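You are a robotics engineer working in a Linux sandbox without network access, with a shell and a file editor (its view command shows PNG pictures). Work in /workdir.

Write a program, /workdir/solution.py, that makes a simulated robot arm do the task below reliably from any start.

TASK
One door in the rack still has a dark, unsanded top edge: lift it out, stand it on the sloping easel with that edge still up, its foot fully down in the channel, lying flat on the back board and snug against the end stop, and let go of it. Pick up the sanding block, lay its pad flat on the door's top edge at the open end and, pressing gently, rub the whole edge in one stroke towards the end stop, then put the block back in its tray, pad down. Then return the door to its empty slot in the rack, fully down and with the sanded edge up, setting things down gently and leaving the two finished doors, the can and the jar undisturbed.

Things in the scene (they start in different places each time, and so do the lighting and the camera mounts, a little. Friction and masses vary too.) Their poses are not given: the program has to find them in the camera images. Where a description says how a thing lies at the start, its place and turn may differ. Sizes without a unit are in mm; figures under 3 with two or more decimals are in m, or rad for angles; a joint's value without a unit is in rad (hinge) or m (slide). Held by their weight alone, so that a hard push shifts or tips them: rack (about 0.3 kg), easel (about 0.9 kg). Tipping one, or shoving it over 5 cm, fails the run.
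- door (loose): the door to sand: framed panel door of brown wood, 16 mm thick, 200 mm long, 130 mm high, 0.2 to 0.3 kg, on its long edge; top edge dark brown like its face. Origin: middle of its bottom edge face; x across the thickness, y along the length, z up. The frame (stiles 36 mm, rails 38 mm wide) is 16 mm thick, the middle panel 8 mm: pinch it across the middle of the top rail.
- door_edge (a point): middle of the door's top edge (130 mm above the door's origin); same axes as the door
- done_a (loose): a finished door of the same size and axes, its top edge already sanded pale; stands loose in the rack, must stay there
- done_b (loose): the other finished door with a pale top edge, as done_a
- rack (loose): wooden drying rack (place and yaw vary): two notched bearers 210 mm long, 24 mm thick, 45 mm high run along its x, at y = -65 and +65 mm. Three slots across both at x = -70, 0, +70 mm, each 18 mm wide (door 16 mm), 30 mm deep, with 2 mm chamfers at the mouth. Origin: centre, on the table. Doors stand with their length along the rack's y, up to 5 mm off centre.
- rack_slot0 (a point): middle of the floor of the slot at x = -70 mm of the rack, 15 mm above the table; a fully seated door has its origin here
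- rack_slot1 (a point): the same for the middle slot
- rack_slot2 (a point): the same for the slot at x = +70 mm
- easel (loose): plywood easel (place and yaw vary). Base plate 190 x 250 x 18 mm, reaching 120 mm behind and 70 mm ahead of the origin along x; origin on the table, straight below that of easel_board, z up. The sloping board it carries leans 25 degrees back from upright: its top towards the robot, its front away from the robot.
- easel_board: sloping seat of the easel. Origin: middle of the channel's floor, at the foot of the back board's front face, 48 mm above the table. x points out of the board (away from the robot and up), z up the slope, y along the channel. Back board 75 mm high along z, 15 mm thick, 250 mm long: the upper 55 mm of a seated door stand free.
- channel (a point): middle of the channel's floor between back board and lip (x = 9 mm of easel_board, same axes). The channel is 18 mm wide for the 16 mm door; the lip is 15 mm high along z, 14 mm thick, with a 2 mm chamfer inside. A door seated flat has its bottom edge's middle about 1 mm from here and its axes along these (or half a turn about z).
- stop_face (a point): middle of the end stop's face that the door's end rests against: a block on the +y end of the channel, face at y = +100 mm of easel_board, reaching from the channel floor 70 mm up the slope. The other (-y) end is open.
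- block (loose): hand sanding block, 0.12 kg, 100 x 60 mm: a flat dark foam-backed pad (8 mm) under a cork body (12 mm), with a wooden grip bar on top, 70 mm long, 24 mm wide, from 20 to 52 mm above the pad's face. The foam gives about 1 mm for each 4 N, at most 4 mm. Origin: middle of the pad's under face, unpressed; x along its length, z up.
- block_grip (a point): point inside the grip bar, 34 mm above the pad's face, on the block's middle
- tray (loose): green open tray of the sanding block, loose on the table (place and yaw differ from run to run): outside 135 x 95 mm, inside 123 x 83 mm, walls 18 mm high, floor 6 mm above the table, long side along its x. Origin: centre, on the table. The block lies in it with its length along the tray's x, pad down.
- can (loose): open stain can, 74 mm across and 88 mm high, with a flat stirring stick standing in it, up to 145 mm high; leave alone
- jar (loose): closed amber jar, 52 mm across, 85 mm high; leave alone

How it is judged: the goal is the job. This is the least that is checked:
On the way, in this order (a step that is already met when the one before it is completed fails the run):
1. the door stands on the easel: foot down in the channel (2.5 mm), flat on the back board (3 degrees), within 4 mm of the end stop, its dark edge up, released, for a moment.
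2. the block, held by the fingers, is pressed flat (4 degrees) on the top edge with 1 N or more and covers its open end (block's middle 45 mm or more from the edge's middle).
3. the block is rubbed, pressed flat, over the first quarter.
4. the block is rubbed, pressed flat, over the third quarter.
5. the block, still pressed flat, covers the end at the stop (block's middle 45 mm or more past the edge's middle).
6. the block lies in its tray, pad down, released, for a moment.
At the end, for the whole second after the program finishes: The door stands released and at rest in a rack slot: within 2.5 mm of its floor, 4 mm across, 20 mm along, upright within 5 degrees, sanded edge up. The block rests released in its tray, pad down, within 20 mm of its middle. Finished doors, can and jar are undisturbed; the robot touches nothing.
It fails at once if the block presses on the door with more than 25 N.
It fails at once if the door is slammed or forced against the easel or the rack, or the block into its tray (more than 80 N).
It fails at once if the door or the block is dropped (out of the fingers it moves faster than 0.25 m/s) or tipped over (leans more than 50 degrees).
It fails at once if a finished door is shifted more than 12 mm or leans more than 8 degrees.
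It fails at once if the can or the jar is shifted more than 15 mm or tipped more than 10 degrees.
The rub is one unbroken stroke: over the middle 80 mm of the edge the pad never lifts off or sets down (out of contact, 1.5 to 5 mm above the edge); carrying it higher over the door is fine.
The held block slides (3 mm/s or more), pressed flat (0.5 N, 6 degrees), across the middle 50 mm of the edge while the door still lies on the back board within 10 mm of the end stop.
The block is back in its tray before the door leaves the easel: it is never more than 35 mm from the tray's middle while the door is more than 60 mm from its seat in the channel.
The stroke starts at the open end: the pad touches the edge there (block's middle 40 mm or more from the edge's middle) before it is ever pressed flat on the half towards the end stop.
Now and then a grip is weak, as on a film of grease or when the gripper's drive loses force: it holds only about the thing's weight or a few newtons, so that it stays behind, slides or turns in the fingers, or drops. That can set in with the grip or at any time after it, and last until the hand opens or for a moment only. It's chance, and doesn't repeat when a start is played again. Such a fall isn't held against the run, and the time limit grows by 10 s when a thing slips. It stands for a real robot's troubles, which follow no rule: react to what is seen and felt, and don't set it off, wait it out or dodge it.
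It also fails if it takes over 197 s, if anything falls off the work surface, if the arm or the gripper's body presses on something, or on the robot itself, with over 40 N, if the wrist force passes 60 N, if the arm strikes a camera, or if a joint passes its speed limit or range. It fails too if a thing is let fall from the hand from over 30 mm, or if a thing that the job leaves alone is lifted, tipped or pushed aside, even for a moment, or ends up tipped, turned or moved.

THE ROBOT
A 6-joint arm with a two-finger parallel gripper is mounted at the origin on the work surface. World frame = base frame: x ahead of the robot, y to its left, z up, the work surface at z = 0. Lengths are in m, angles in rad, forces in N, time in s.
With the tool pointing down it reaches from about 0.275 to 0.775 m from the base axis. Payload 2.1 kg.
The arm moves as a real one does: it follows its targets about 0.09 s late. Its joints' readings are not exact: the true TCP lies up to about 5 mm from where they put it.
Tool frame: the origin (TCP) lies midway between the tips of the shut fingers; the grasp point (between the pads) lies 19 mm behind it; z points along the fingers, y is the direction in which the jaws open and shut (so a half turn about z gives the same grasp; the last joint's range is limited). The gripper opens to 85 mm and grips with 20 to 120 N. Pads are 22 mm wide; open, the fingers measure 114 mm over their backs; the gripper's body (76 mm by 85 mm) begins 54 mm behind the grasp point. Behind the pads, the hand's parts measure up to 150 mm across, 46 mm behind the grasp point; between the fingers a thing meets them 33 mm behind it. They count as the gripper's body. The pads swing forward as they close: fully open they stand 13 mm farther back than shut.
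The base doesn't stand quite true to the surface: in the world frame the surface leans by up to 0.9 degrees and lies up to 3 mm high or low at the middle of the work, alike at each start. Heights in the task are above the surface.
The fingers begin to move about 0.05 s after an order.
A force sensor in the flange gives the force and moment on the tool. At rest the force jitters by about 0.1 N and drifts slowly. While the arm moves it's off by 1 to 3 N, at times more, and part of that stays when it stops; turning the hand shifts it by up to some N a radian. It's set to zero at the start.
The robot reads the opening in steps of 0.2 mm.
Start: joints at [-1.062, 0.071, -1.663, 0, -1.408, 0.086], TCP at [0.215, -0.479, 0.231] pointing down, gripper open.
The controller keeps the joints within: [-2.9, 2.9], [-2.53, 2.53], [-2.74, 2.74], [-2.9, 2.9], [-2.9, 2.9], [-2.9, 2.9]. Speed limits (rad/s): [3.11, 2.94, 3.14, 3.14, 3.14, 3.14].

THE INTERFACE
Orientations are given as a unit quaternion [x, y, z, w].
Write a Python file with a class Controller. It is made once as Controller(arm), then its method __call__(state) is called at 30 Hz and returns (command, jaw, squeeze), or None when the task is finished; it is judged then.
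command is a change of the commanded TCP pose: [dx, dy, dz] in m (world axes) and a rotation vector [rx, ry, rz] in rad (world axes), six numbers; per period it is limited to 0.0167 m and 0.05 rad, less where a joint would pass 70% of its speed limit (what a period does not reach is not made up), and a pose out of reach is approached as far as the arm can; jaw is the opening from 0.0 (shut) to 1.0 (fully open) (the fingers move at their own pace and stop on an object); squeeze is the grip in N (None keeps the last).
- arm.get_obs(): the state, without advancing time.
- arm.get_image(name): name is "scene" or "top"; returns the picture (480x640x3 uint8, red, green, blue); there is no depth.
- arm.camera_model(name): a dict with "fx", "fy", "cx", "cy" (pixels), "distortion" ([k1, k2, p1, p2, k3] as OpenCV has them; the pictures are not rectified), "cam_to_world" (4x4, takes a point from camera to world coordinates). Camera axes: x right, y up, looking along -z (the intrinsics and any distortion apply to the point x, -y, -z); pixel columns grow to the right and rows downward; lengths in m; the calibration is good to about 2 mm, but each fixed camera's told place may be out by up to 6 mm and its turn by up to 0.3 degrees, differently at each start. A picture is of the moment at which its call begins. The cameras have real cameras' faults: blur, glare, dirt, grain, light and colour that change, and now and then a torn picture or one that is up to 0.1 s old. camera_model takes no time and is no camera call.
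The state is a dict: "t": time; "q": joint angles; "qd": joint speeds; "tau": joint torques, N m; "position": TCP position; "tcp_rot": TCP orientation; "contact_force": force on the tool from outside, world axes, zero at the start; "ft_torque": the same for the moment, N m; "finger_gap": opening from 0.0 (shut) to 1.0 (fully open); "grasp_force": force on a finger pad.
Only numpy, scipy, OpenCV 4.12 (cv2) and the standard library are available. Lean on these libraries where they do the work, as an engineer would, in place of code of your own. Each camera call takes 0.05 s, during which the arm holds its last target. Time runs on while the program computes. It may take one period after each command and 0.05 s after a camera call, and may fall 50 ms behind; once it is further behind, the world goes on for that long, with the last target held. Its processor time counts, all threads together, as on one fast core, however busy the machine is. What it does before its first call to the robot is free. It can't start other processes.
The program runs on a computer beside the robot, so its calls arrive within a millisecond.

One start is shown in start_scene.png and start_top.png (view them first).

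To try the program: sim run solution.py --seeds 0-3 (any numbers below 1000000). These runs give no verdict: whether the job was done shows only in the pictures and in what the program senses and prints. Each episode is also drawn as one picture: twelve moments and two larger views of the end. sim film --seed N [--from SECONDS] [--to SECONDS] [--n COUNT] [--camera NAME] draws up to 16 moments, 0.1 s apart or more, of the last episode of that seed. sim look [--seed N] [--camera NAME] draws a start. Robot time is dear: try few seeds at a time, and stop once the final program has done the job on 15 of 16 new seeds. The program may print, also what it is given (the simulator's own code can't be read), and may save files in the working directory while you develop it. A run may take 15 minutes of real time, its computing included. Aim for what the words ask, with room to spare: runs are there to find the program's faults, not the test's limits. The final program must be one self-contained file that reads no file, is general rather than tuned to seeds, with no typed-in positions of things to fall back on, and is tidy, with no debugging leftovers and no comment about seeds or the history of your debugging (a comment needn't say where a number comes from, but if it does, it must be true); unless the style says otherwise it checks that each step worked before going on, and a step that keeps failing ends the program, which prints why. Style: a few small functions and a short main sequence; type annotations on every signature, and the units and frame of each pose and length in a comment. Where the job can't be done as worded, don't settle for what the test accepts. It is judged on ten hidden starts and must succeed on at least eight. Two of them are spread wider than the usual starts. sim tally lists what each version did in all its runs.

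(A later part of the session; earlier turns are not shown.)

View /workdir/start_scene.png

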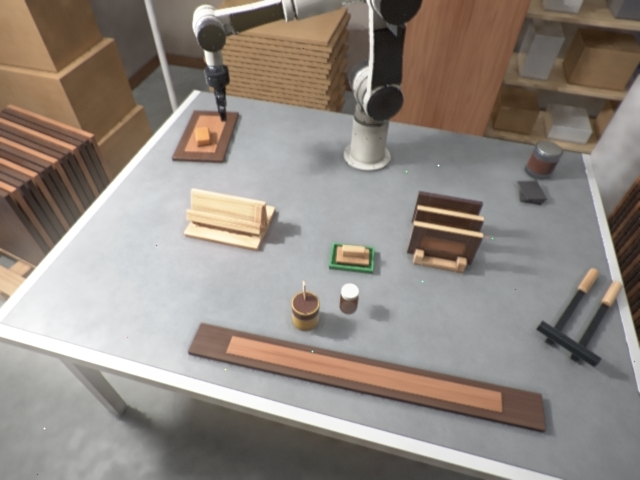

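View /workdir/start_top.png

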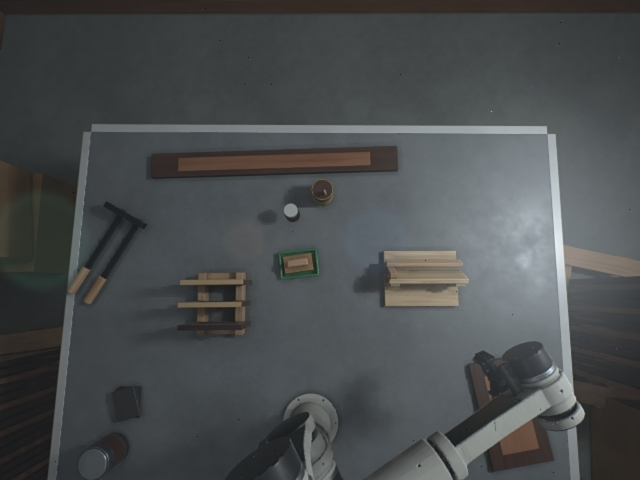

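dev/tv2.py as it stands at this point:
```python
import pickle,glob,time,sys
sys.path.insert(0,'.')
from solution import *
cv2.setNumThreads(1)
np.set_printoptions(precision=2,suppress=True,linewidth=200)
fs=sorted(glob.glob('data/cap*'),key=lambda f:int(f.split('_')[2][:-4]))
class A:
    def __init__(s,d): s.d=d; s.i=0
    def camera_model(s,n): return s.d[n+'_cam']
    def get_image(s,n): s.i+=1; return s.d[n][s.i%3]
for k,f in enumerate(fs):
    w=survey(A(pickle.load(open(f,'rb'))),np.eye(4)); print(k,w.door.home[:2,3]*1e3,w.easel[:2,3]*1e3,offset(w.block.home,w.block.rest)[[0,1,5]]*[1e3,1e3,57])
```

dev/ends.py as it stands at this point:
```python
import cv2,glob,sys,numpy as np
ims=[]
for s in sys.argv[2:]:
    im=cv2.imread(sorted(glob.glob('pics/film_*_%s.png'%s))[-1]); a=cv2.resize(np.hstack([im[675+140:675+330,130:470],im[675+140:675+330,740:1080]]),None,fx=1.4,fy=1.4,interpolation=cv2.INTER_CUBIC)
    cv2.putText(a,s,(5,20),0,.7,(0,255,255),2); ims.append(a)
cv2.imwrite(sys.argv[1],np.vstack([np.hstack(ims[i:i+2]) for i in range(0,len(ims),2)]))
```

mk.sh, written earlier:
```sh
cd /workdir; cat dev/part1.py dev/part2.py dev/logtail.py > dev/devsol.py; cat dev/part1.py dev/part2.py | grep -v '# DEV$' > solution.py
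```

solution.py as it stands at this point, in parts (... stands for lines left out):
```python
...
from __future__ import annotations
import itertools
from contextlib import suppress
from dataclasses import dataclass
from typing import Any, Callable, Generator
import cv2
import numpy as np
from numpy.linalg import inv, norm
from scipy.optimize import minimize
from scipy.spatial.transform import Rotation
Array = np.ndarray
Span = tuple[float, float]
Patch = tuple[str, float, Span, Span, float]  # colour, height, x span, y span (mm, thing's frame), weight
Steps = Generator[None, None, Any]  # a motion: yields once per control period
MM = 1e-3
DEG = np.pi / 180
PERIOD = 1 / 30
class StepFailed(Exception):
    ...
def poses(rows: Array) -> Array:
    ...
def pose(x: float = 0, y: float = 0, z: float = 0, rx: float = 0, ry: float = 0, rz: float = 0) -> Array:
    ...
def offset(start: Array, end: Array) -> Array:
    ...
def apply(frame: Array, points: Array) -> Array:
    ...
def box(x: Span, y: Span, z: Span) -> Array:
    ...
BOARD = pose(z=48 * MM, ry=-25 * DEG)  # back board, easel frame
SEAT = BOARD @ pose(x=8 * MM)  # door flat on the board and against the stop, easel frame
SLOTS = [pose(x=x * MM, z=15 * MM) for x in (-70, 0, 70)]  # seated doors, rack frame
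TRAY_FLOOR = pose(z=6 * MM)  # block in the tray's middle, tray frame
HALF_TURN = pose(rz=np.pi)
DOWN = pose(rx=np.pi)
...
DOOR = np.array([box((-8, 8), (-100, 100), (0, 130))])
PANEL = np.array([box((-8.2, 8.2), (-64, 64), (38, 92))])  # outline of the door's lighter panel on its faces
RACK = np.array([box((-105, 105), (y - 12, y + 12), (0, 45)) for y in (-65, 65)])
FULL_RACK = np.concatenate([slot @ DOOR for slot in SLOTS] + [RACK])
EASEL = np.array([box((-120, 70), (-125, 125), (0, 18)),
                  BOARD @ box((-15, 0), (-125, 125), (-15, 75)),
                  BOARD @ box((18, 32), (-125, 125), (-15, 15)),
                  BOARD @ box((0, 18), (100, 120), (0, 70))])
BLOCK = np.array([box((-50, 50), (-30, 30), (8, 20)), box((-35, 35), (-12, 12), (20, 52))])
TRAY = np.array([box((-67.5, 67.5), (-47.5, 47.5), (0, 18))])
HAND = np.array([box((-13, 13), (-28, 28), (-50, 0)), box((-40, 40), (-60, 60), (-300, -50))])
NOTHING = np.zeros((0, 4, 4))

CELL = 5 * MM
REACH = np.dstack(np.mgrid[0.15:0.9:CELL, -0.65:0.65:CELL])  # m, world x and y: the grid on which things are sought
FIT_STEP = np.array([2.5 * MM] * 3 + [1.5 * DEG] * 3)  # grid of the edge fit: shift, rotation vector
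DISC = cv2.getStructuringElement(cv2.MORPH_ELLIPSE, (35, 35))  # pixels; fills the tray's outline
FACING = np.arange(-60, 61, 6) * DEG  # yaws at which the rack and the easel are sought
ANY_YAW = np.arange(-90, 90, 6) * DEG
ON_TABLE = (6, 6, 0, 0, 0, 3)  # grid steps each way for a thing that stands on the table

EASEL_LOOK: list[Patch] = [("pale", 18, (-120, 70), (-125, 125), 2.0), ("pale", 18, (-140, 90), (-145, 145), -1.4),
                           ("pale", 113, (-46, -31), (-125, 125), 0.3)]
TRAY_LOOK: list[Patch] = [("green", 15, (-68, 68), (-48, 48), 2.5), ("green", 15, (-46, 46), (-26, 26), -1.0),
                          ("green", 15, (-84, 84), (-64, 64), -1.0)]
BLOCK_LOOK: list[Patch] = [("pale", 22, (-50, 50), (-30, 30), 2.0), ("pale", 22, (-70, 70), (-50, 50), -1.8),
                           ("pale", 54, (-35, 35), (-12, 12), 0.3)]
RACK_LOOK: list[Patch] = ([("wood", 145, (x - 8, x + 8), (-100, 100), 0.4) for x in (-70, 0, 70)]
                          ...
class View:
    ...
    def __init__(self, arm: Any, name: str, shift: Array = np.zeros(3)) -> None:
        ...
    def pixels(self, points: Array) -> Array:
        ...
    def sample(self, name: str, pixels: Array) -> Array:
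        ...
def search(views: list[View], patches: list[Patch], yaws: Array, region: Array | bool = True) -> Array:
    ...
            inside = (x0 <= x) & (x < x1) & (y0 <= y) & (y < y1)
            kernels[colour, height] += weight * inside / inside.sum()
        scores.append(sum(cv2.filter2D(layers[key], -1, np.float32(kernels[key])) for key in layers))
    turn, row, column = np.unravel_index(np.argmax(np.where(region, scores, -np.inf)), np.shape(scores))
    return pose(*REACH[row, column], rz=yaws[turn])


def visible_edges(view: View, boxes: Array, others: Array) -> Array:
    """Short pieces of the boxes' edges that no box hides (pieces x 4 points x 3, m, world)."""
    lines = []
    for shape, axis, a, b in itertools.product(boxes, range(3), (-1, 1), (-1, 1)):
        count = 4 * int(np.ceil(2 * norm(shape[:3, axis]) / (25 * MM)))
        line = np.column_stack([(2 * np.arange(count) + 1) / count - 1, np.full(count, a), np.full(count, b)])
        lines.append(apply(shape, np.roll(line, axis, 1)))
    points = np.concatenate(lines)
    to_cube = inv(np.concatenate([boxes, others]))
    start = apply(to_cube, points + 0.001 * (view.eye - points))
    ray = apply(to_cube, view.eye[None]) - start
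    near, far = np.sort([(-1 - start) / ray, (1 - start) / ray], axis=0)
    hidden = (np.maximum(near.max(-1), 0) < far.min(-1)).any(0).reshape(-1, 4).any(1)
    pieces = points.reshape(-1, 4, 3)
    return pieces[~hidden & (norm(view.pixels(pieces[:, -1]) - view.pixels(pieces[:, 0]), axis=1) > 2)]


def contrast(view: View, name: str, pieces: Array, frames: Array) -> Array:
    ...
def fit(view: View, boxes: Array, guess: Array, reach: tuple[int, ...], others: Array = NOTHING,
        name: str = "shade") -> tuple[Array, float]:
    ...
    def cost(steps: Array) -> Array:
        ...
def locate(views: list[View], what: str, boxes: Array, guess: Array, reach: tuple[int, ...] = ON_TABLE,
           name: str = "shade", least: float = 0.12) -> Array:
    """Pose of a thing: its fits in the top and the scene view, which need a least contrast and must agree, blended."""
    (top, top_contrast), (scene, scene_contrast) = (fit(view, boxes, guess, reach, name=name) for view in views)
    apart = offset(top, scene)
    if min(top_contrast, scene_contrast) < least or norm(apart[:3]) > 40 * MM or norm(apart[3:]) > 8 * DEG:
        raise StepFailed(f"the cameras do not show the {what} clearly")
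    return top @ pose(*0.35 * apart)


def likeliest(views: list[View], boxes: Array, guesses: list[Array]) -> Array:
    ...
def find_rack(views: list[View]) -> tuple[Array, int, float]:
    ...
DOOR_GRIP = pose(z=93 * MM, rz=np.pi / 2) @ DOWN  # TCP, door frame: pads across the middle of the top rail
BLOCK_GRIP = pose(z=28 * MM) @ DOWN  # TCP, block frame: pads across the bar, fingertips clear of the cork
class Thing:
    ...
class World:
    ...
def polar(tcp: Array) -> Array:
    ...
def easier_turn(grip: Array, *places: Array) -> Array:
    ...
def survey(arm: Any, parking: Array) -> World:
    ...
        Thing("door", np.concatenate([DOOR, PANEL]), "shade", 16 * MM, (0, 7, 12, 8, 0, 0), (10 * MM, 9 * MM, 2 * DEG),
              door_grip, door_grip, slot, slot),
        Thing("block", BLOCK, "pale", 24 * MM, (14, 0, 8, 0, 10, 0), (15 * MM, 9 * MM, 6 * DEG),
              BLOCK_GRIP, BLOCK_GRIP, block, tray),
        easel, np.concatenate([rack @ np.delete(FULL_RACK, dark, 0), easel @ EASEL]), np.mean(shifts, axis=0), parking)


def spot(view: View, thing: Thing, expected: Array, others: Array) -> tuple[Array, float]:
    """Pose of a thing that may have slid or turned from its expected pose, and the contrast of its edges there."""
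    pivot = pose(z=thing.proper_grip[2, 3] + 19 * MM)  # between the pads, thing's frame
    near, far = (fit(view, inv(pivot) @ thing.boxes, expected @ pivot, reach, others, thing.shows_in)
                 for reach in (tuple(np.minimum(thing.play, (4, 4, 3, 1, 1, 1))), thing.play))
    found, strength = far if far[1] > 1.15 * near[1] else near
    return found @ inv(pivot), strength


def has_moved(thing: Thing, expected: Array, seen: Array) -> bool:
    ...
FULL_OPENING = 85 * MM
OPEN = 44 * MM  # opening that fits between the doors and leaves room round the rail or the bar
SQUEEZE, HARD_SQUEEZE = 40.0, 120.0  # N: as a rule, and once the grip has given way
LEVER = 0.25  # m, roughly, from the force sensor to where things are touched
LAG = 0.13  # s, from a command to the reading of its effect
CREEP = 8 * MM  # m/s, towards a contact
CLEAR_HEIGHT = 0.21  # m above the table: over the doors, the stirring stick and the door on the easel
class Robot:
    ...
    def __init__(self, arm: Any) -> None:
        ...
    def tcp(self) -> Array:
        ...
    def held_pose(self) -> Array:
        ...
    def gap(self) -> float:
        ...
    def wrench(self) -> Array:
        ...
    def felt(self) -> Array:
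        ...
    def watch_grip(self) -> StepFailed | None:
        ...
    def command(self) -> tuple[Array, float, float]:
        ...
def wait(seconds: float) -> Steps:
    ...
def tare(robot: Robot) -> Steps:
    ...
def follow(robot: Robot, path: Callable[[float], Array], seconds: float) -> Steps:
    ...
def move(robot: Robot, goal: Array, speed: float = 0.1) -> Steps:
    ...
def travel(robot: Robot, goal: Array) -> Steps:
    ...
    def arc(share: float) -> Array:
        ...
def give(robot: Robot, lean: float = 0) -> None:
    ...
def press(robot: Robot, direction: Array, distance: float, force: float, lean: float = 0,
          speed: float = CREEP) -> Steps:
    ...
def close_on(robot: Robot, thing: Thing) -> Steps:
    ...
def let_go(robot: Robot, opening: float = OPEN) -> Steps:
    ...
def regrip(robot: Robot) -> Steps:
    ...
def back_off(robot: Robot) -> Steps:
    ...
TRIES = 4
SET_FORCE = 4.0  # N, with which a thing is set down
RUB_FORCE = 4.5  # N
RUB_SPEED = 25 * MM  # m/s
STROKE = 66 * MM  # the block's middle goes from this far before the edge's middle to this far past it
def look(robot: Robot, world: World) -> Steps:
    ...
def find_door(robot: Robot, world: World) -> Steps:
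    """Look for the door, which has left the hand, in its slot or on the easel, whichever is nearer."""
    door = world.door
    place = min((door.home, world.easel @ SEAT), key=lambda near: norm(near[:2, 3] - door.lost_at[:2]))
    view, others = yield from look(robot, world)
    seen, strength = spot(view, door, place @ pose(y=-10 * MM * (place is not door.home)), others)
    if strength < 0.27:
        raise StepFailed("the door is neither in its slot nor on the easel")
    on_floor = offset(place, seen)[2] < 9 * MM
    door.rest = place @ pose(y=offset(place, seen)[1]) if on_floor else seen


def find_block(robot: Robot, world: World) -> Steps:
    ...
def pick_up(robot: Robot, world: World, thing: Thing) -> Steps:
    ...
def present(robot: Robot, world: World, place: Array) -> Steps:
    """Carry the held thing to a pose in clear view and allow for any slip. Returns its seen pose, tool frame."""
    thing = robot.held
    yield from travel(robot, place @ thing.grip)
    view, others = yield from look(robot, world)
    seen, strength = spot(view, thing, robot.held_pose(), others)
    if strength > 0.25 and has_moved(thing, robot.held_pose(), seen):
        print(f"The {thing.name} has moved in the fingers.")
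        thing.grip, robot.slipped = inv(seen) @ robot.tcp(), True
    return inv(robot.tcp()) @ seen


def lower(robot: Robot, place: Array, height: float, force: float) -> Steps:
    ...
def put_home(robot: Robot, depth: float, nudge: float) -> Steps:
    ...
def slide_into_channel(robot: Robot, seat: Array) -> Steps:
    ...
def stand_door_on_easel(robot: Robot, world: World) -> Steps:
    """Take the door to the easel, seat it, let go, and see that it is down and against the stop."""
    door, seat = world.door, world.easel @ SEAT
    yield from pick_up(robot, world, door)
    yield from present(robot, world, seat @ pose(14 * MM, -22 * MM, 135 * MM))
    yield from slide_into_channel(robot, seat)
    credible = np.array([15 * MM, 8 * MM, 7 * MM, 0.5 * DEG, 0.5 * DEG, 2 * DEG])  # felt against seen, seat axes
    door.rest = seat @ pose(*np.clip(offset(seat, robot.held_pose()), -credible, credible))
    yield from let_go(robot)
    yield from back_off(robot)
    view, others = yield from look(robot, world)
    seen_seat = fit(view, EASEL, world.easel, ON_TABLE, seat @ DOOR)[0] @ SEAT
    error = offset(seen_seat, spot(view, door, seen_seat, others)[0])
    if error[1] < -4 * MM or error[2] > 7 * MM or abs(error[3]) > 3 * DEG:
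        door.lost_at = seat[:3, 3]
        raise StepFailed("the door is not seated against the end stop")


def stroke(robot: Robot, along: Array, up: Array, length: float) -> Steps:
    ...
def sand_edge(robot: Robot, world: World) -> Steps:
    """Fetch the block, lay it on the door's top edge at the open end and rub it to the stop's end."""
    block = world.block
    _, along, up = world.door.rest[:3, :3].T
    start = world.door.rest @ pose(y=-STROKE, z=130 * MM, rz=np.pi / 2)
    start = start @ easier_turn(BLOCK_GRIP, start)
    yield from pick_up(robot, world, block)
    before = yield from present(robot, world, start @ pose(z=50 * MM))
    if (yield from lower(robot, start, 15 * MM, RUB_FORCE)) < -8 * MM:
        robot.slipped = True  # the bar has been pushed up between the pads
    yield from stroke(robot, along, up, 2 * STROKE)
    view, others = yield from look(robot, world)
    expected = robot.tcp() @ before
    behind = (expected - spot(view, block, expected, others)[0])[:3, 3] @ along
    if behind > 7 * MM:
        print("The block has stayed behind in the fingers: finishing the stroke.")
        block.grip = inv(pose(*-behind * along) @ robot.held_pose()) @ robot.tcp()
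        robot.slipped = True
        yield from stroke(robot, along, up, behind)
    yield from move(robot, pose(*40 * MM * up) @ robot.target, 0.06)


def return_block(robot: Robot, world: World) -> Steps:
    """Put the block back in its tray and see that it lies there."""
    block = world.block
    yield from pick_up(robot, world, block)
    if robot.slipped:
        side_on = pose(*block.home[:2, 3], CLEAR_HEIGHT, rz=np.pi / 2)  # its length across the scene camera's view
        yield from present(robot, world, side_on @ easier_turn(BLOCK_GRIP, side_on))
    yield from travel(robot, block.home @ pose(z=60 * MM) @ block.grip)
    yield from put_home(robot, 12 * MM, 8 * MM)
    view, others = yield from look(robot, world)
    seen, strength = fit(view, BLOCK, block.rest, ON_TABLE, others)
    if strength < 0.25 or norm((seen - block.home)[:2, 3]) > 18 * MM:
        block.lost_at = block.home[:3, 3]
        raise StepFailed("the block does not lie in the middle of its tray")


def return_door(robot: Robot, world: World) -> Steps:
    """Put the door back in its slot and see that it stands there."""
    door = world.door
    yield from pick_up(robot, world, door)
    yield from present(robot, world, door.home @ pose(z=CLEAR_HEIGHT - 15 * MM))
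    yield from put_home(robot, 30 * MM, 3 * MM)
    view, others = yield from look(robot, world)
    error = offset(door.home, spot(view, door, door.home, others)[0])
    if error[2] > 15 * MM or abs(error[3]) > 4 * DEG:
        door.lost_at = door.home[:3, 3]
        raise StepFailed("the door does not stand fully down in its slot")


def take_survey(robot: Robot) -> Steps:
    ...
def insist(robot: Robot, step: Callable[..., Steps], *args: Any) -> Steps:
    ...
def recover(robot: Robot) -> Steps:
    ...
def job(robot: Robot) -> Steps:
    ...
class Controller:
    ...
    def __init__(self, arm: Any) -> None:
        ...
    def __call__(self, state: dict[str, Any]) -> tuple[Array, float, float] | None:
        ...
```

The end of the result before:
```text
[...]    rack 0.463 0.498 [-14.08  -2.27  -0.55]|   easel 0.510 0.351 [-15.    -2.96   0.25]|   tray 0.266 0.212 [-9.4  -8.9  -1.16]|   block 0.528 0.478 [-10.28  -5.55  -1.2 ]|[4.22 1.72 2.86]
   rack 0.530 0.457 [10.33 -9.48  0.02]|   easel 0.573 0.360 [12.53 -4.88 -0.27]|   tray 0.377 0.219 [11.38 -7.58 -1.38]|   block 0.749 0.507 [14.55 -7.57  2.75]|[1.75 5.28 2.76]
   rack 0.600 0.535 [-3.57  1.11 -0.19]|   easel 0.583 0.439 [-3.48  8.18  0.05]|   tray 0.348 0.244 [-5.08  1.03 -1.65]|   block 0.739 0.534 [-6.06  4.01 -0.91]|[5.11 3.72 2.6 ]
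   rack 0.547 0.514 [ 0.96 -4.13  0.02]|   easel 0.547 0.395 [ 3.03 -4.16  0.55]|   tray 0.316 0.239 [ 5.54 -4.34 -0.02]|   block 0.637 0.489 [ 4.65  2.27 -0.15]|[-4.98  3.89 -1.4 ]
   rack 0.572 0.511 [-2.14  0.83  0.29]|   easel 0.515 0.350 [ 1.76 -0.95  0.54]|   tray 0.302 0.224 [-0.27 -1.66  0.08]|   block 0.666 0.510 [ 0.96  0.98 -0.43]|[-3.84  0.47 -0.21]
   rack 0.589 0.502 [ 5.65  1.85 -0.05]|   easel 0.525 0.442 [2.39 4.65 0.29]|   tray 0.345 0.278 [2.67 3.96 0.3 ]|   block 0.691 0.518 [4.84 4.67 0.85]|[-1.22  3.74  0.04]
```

```bash
cd /workdir; python3 -c "
import pickle,cv2,numpy as np
d=pickle.load(open('data/cap_16_32416.pkl','rb')); cv2.imwrite('pics/p.png',cv2.resize(np.hstack([np.median(d[n],0).astype(np.uint8)[...,::-1] for n in('scene','top')]),None,fx=1.4,fy=1.4))"
```

View /workdir/pics/p.png

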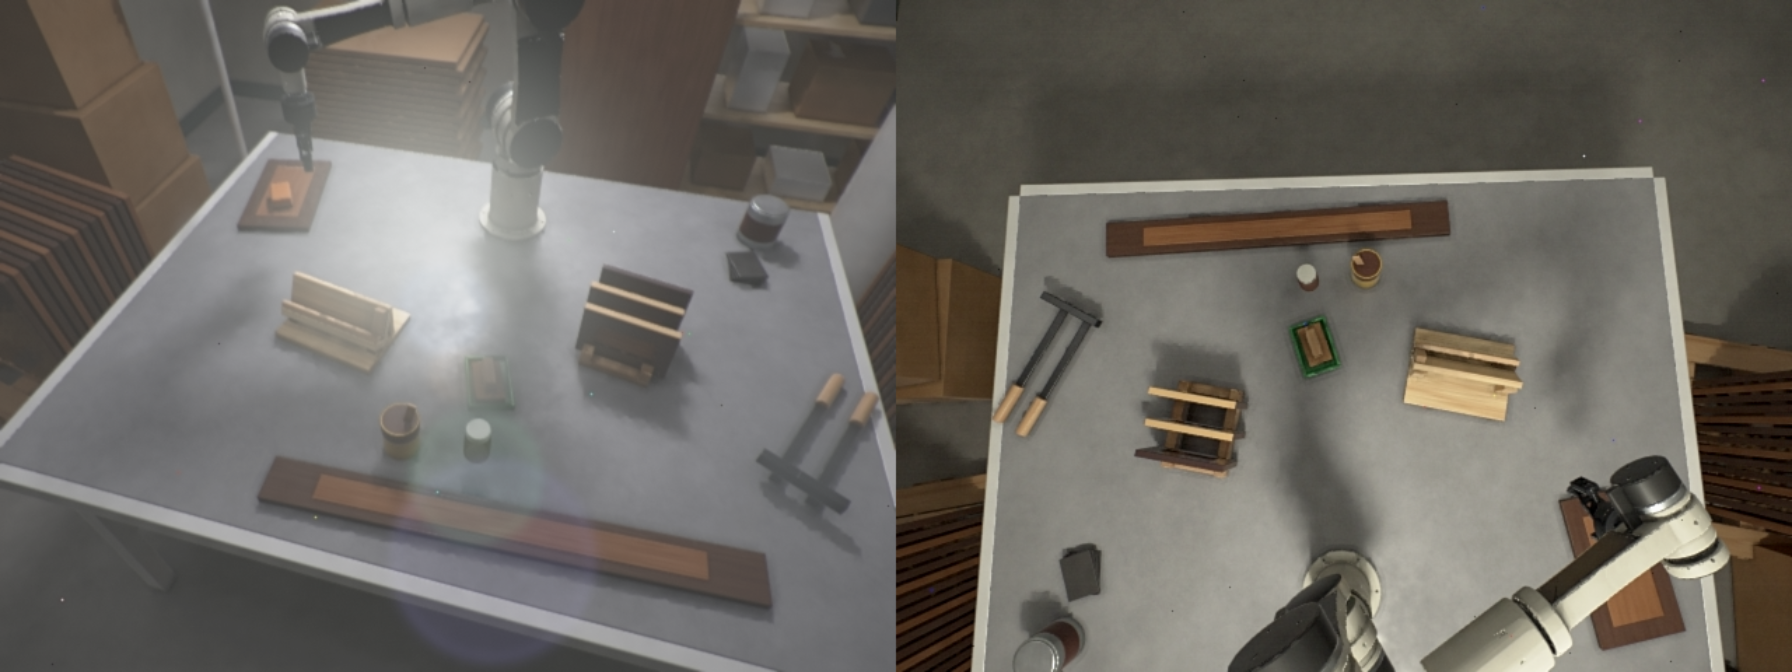

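```bash
cd /workdir; cp solution.py dev/v9.py; python3 - <<'E'
def edit(p,pairs):
    s=open(p).read()
    for a,b in pairs:
        assert a in s,a
        s=s.replace(a,b)
    open(p,'w').write(s)
edit('dev/part1.py',[
('''    """Pose of a thing: its fits in the top and the scene view, which need a least contrast and must agree, blended."""''',
'''    """Pose of a thing from its fits in the top and the scene view, of which one must reach a least contrast.

    The two are blended if they agree; if not, one counts alone only where the other is washed out.
    """'''),
('''    if min(top_contrast, scene_contrast) < least or norm(apart[:3]) > 40 * MM or norm(apart[3:]) > 8 * DEG:
        raise StepFailed(f"the cameras do not show the {what} clearly")
    return top @ pose(*0.35 * apart)
''','''    fainter, clearer = sorted((top_contrast, scene_contrast))
    if clearer >= least:
        if norm(apart[:3]) < 32 * MM and norm(apart[3:]) < 6 * DEG:
            return top @ pose(*0.35 * apart)
        if fainter < 0.6 * clearer:
            return top if top_contrast == clearer else scene
    raise StepFailed(f"the cameras do not show the {what} clearly")
'''),
("ON_TABLE = (6","FAINT = 0.25  # edge contrast below which one camera's fit is not trusted on its own\nON_TABLE = (6"),
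])
edit('dev/part2.py',[
('''others: Array) -> tuple[Array, float]:
    """Pose of a thing that may have slid or turned from its expected pose, and the contrast of its edges there."""''',
'''others: Array) -> Array:
    """Pose of a thing that may have slid or turned from its expected pose; that pose if the picture is too faint."""'''),
("    return found @ inv(pivot), strength\n","    return found @ inv(pivot) if strength > FAINT else expected\n"),
('''    seen, strength = spot(view, door, place, others)
    if strength < 0.27:
        raise StepFailed("the door is neither in its slot nor on the easel")
''','''    seen = spot(view, door, place, others)
'''),
('''whichever is nearer."""
    door = world.door''','''whichever is nearer.

    Whether it is there at all shows when the fingers close.
    """
    door = world.door'''),
('''    seen, strength = spot(view, thing, robot.held_pose(), others)
    if strength > 0.25 and has_moved''','''    seen = spot(view, thing, robot.held_pose(), others)
    if has_moved'''),
("spot(view, door, seen_seat, others)[0]","spot(view, door, seen_seat, others)"),
("spot(view, block, expected, others)[0]","spot(view, block, expected, others)"),
("spot(view, door, door.home, others)[0]","spot(view, door, door.home, others)"),
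('''    if strength < 0.25 or norm((seen - block.home)[:2, 3]) > 18 * MM:
        block.lost_at = block.home[:3, 3]
        raise StepFailed("the block does not lie in the middle of its tray")
''','''    if strength < FAINT or norm((seen - block.home)[:2, 3]) > 18 * MM:
        block.lost_at = block.home[:3, 3]
        yield from find_block(robot, world)  # a second look, with both cameras
        if norm((block.rest - block.home)[:2, 3]) > 16 * MM:
            raise StepFailed("the block does not lie in the middle of its tray")
'''),
])
E
sh dev/mk.sh; awk 'length>120' solution.py; OMP_NUM_THREADS=1 python3 dev/tv2.py | tail -4; sim run dev/devsol.py --seeds 209
```

```text
13 [365.43 422.33] [ 551.51 -210.71] [-0.61 -2.3  -1.8 ]
14 [453.69 185.13] [ 493.74 -366.14] [ 1.41 -1.99 -3.29]
15 [384.65 197.33] [ 524.99 -254.9 ] [ 1.34 -6.96  2.32]
16 [318.28 342.55] [ 531.21 -313.13] [ 4.75 -2.65  2.06]
seed 209: ran (106.2 s, 5.18 s of it while the program computed)
  peaks (forces smoothed over 0.04 s; joint_speed as a share of its limit): {'wrist_N': 11.08, 'joint_speed': 0.37}
  printed:
    log 467_40416
    rack [389.  323.1   0. ] [-8.9 11.6  0.   0.   0.   0.7] 0.55 0.42
    pale [0. 1. 1.]
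    easel [ 532.6 -315.8    0. ] [-5.7  6.8  0.   0.   0.   0.1] 0.54 0.29
    tray [585.4  48.1   0. ] [ 0.7 10.3  0.   0.   0.  -2.4] 0.34 0.08
    block [590.5  47.6   6. ] [-1.1  9.7  0.   0.   0.   0. ] 0.61 0.2
    centring [ 1.2 -0.  -0.   0.   0.  -0.1]
      spot door [-0.  -0.1 -8.1 -0.9  0.  -0. ] 0.27 0.27
    floor [  3.5 -22.1   9.8   0.   -0.   -0.2]
    The grip on the door gave way: gripping it afresh.
    seat [ 3.6 -2.8  9.9  0.1 -0.  -0.2]
      spot door [ 0.  -1.7  0.3 -1.   0.  -0. ] 0.24 0.24
    38.5 s, stand_door_on_easel: done.
    centring [-0.  0. -0. -0.  0.  0.]
      spot block [12.1 -0.   4.3 -0.  -0.4  0. ] 0.29 0.29
    down [ 0.2  0.3 -6.5 -0.  -0.   0. ]
      spot block [-4.7 -0.  -0.2  0.  -1.7  0. ] 0.29 0.29
    66.5 s, sand_edge: done.
    down [ 0.1 -0.2 -0.2 -0.  -0.   0. ]
    tray [ 0.6 -4.1  0.  -0.   0.   1.6] 0.26
    78.1 s, return_block: done.
    centring [-0.9 -0.   0.   0.  -0.  -0. ]
      spot door [ 0.   0.3 -2.7 -0.1 -0.   0. ] 0.37 0.37
    down [ 1.  -0.   5.1  0.1 -0.  -0. ]
      spot door [-0.  -0.4 -1.   0.1  0.   0. ] 0.4 0.4
    104.4 s, return_door: done.
seed 209 drawn, picture: /workdir/pics/film_57_209.png
1 run
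```

```bash
cd /workdir; python3 - <<'E'
p='dev/part2.py'; s=open(p).read()
a='''        thing.grip, robot.slipped = inv(seen) @ robot.tcp(), True
'''
assert a in s
s=s.replace(a,a+'''    elif robot.slipped:  # after a weak grip it may hang lower by too little to stand out
        thing.grip = pose(z=-offset(robot.held_pose(), seen)[2]) @ thing.grip
''')
open(p,'w').write(s)
E
sh dev/mk.sh; sim run solution.py --seeds 300-315 | grep -Ev '(easel|edge|block): done.$|drawn|printed'; python3 dev/ends.py pics/e1.png $(seq 300 307); python3 dev/ends.py pics/e2.png $(seq 308 315); sim tally | tail -3
```

View /workdir/pics/e1.png

View /workdir/pics/e2.png

```text
seed 300: ran (99.93 s, 5.02 s of it while the program computed)
  peaks (forces smoothed over 0.04 s; joint_speed as a share of its limit): {'wrist_N': 12.51, 'joint_speed': 0.32}
    98.2 s, return_door: done.
seed 301: ran (99.76 s, 3.57 s of it while the program computed)
  peaks (forces smoothed over 0.04 s; joint_speed as a share of its limit): {'wrist_N': 5.86, 'joint_speed': 0.36}
    98.2 s, return_door: done.
seed 302: ran (118.79 s, 3.61 s of it while the program computed)
  peaks (forces smoothed over 0.04 s; joint_speed as a share of its limit): {'wrist_N': 6.82, 'joint_speed': 0.28}
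    53.0 s, sand_edge: the grip on the block is weak.
    The door has moved in the fingers.
    117.0 s, return_door: done.
seed 303: ran (100.2 s, 3.42 s of it while the program computed)
  peaks (forces smoothed over 0.04 s; joint_speed as a share of its limit): {'wrist_N': 9.3, 'joint_speed': 0.36}
    98.4 s, return_door: done.
seed 304: ran (121.68 s, 3.57 s of it while the program computed)
  peaks (forces smoothed over 0.04 s; joint_speed as a share of its limit): {'wrist_N': 6.42, 'joint_speed': 0.3}
    53.0 s, sand_edge: the grip on the block is weak.
    119.9 s, return_door: done.
seed 305: ran (101.87 s, 3.42 s of it while the program computed)
  peaks (forces smoothed over 0.04 s; joint_speed as a share of its limit): {'wrist_N': 9.86, 'joint_speed': 0.3}
    100.1 s, return_door: done.
seed 306: ran (94.82 s, 3.83 s of it while the program computed)
  peaks (forces smoothed over 0.04 s; joint_speed as a share of its limit): {'wrist_N': 6.44, 'joint_speed': 0.26}
    93.0 s, return_door: done.
seed 307: ran (105.08 s, 3.4 s of it while the program computed)
  peaks (forces smoothed over 0.04 s; joint_speed as a share of its limit): {'wrist_N': 5.06, 'joint_speed': 0.26}
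    78.3 s, return_door: the grip on the door is weak.
    103.4 s, return_door: done.
seed 308: ran (92.15 s, 2.93 s of it while the program computed)
  peaks (forces smoothed over 0.04 s; joint_speed as a share of its limit): {'wrist_N': 5.77, 'joint_speed': 0.44}
    90.4 s, return_door: done.
seed 309: ran (101.48 s, 3.27 s of it while the program computed)
  peaks (forces smoothed over 0.04 s; joint_speed as a share of its limit): {'wrist_N': 5.99, 'joint_speed': 0.36}
    99.7 s, return_door: done.
seed 310: ran (110.08 s, 4.35 s of it while the program computed)
  peaks (forces smoothed over 0.04 s; joint_speed as a share of its limit): {'wrist_N': 6.97, 'joint_speed': 0.36}
    13.6 s, stand_door_on_easel: the door slipped out of the fingers.
    108.1 s, return_door: done.
seed 311: ran (95.89 s, 3.44 s of it while the program computed)
  peaks (forces smoothed over 0.04 s; joint_speed as a share of its limit): {'wrist_N': 6.71, 'joint_speed': 0.26}
    94.2 s, return_door: done.
seed 312: ran (103.17 s, 5.25 s of it while the program computed)
  peaks (forces smoothed over 0.04 s; joint_speed as a share of its limit): {'wrist_N': 4.81, 'joint_speed': 0.4}
    101.4 s, return_door: done.
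seed 313: ran (101.12 s, 4.61 s of it while the program computed)
  peaks (forces smoothed over 0.04 s; joint_speed as a share of its limit): {'wrist_N': 5.52, 'joint_speed': 0.37}
    99.2 s, return_door: done.
seed 314: ran (104.68 s, 4.73 s of it while the program computed)
  peaks (forces smoothed over 0.04 s; joint_speed as a share of its limit): {'wrist_N': 11.59, 'joint_speed': 0.27}
    78.2 s, return_door: the grip on the door is weak.
    102.8 s, return_door: done.
seed 315: ran (131.24 s, 5.72 s of it while the program computed)
  peaks (forces smoothed over 0.04 s; joint_speed as a share of its limit): {'wrist_N': 8.06, 'joint_speed': 0.29}
    53.7 s, sand_edge: the grip on the block is weak.
    103.9 s, return_door: the grip on the door is weak.
    129.3 s, return_door: done.
16 run
version 9, solution.py: 16 runs, on seeds 200-215; peak wrist force 9 N, highest fall 0 mm
version 10, dev/devsol.py: 1 runs, on seeds 209; peak wrist force 11 N, highest fall 0 mm
version 11, solution.py as it stands: 16 runs, on seeds 300-315; peak wrist force 12 N, highest fall 0 mm
```

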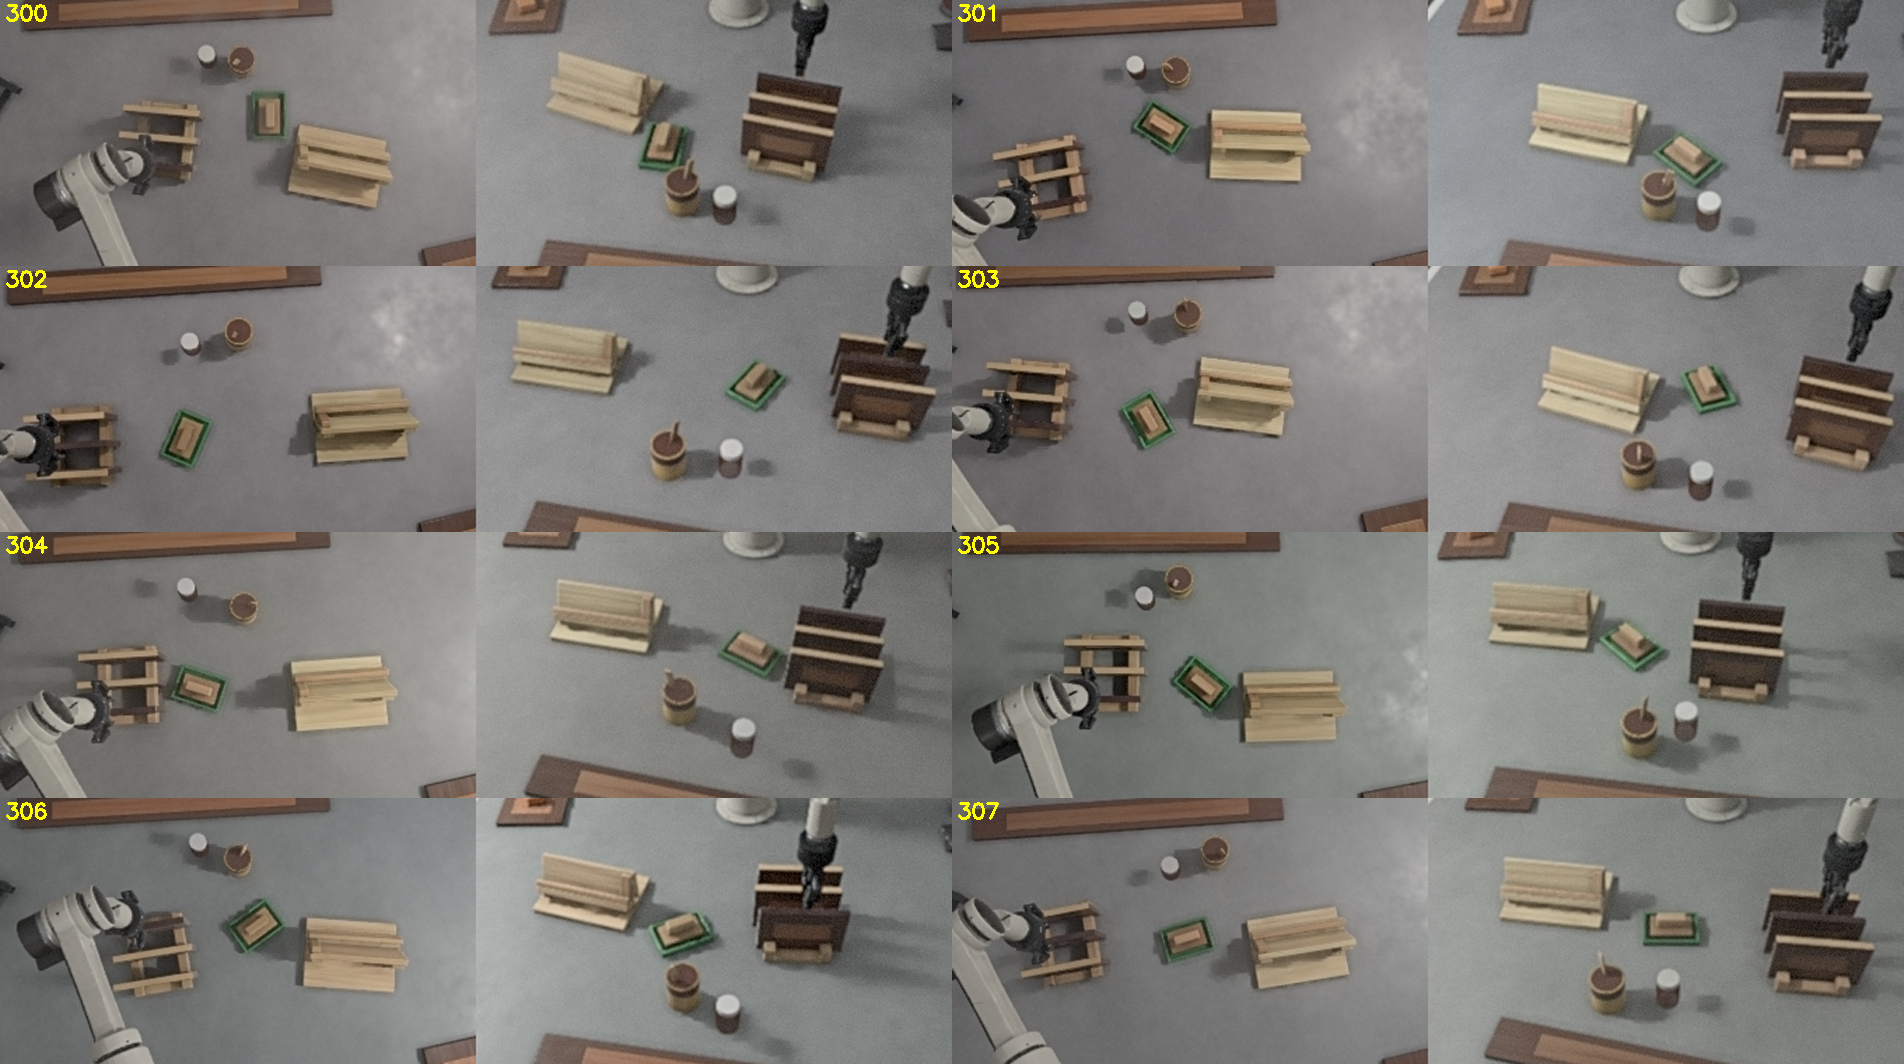

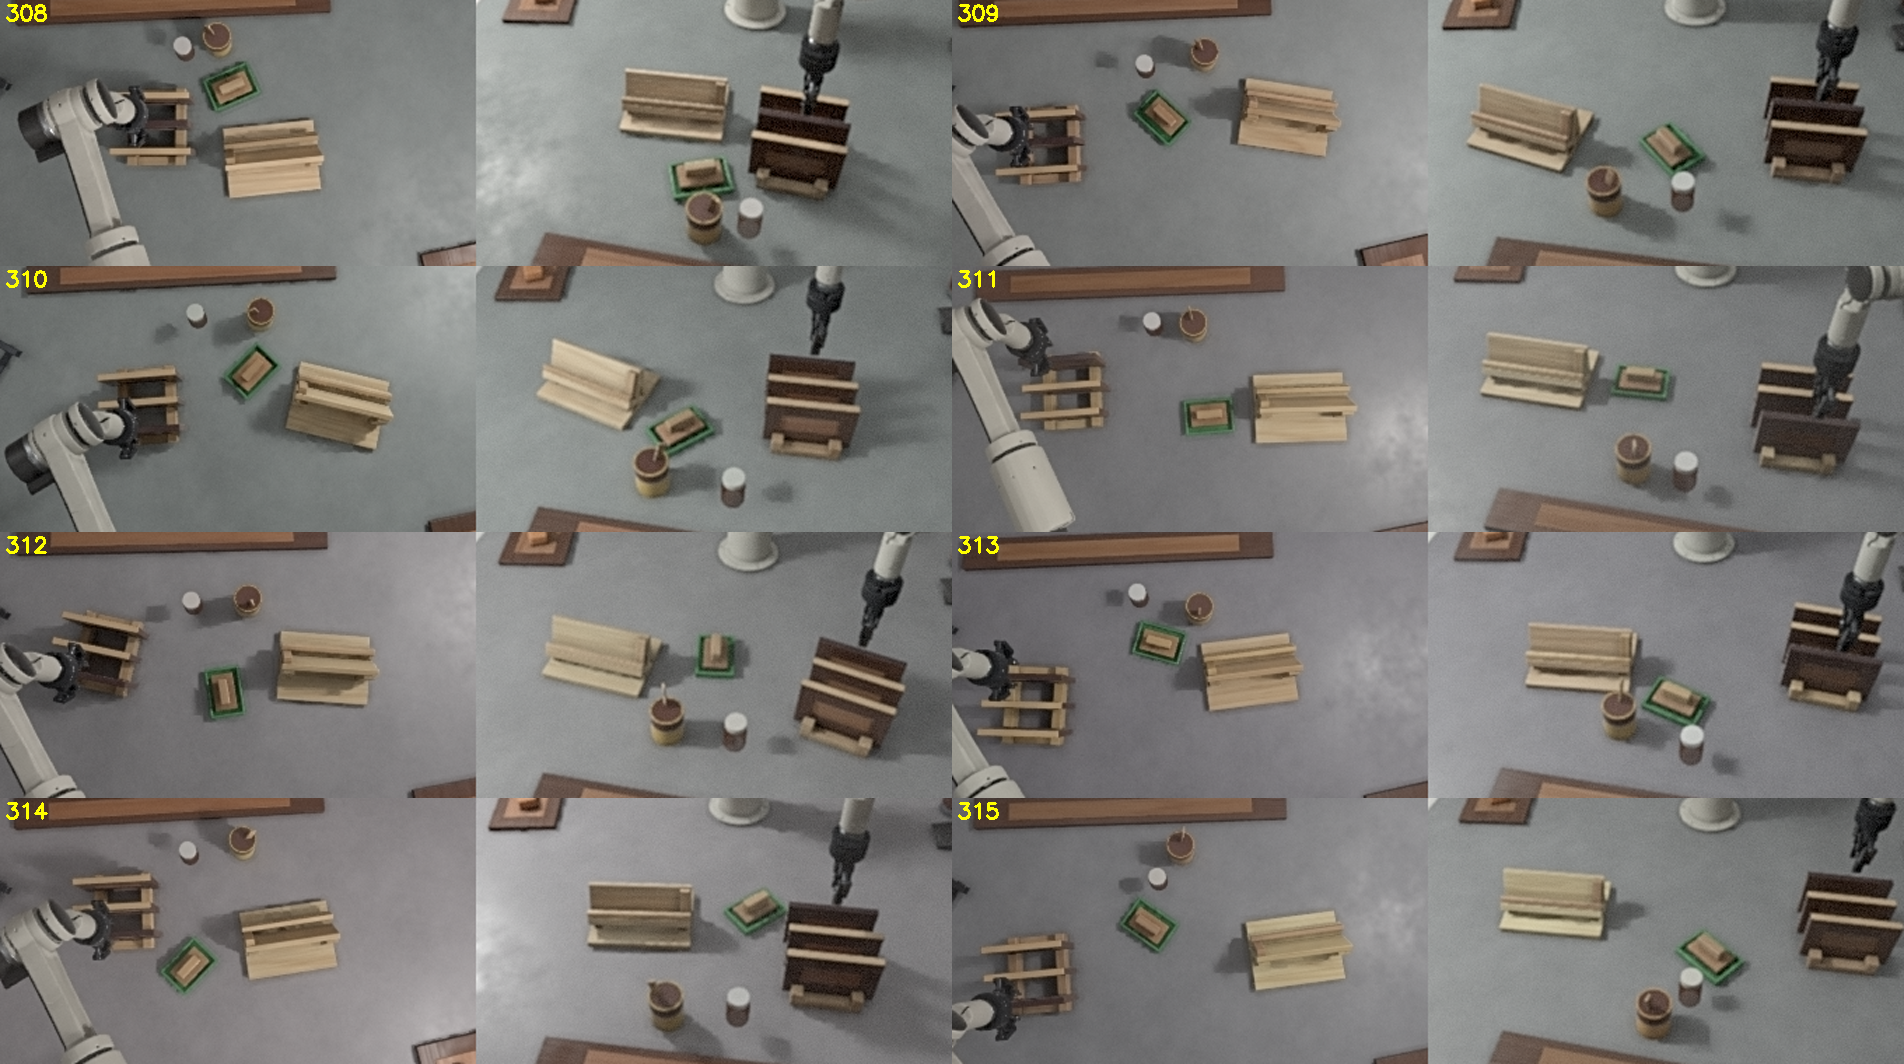

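```bash
cd /workdir; python3 - <<'E'
import cv2,glob,numpy as np
ims=[]
for s in range(300,316):
    im=cv2.imread(glob.glob('pics/film_*_%d.png'%s)[0]); a=im[:225,:300]; b=im[450:675,900:1200]
    d=cv2.absdiff(cv2.GaussianBlur(a,(3,3),0),cv2.GaussianBlur(b,(3,3),0))
    ims.append(cv2.resize(np.clip(d.astype(int)*3+a//4,0,255).astype(np.uint8)[70:170,70:250],None,fx=2.5,fy=2.5))
cv2.imwrite('pics/p.png',np.vstack([np.hstack(ims[i:i+4]) for i in range(0,16,4)]))
E
sim film --seed 301 --from 51 --to 61 --n 8; grep -nE 'DEV|seed|open\(' solution.py; wc -l solution.py; ls -t pics | head -2
```

View /workdir/pics/p.png

```text
picture: /workdir/pics/part_1_301.png
792 solution.py
part_1_301.png
p.png
```

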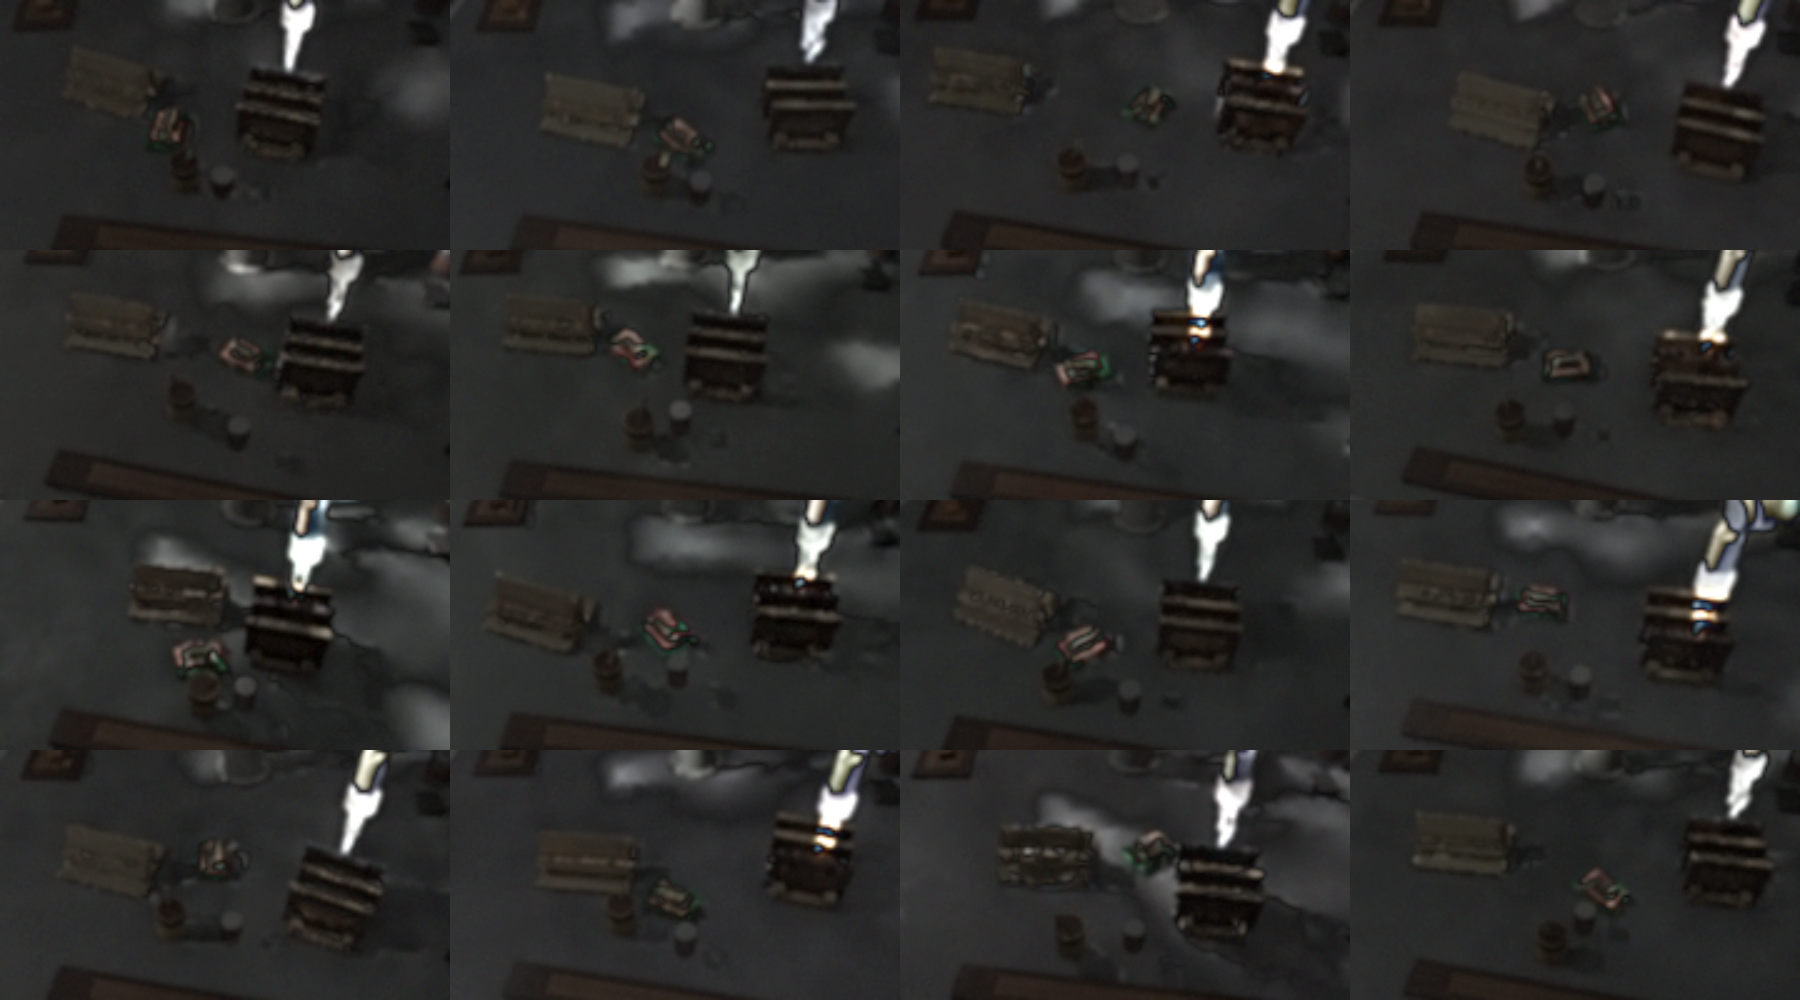

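View /workdir/pics/part_1_301.png

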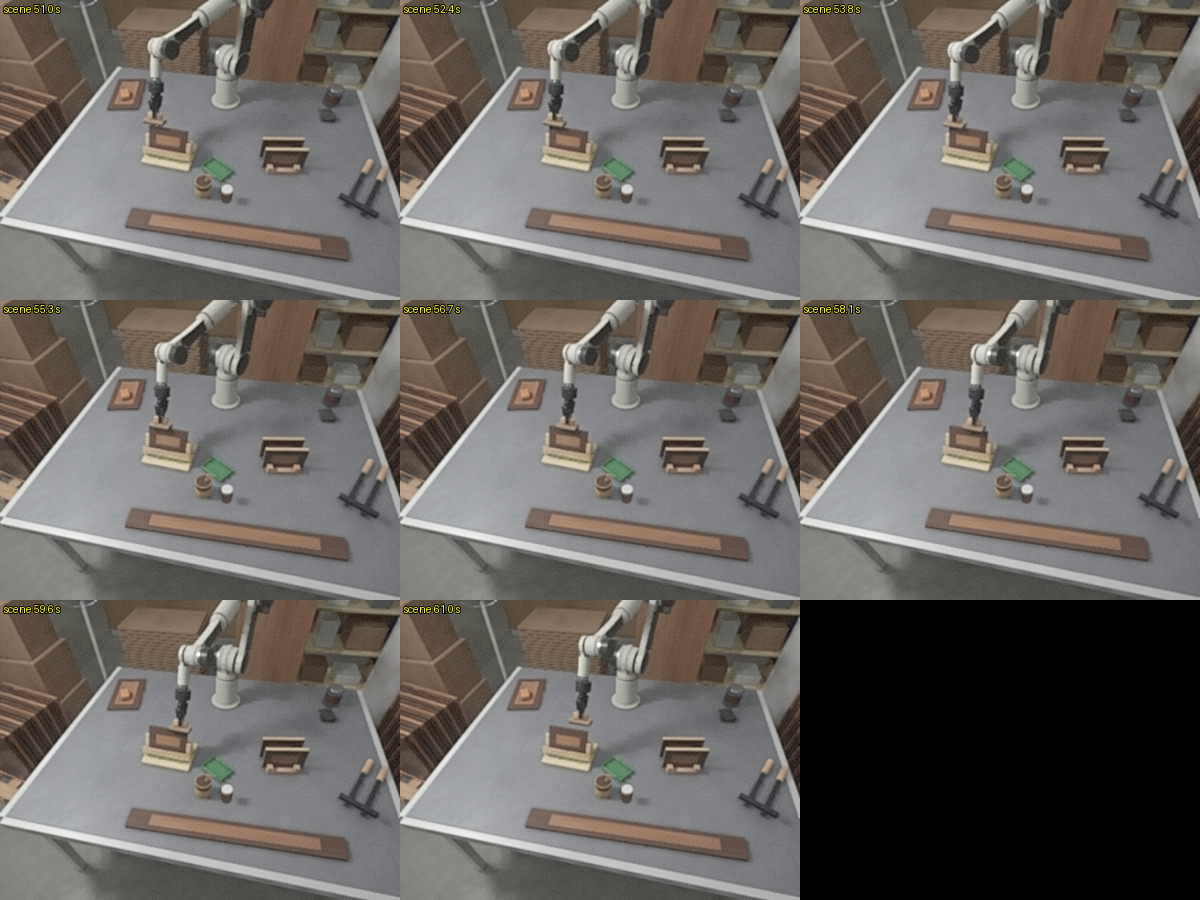

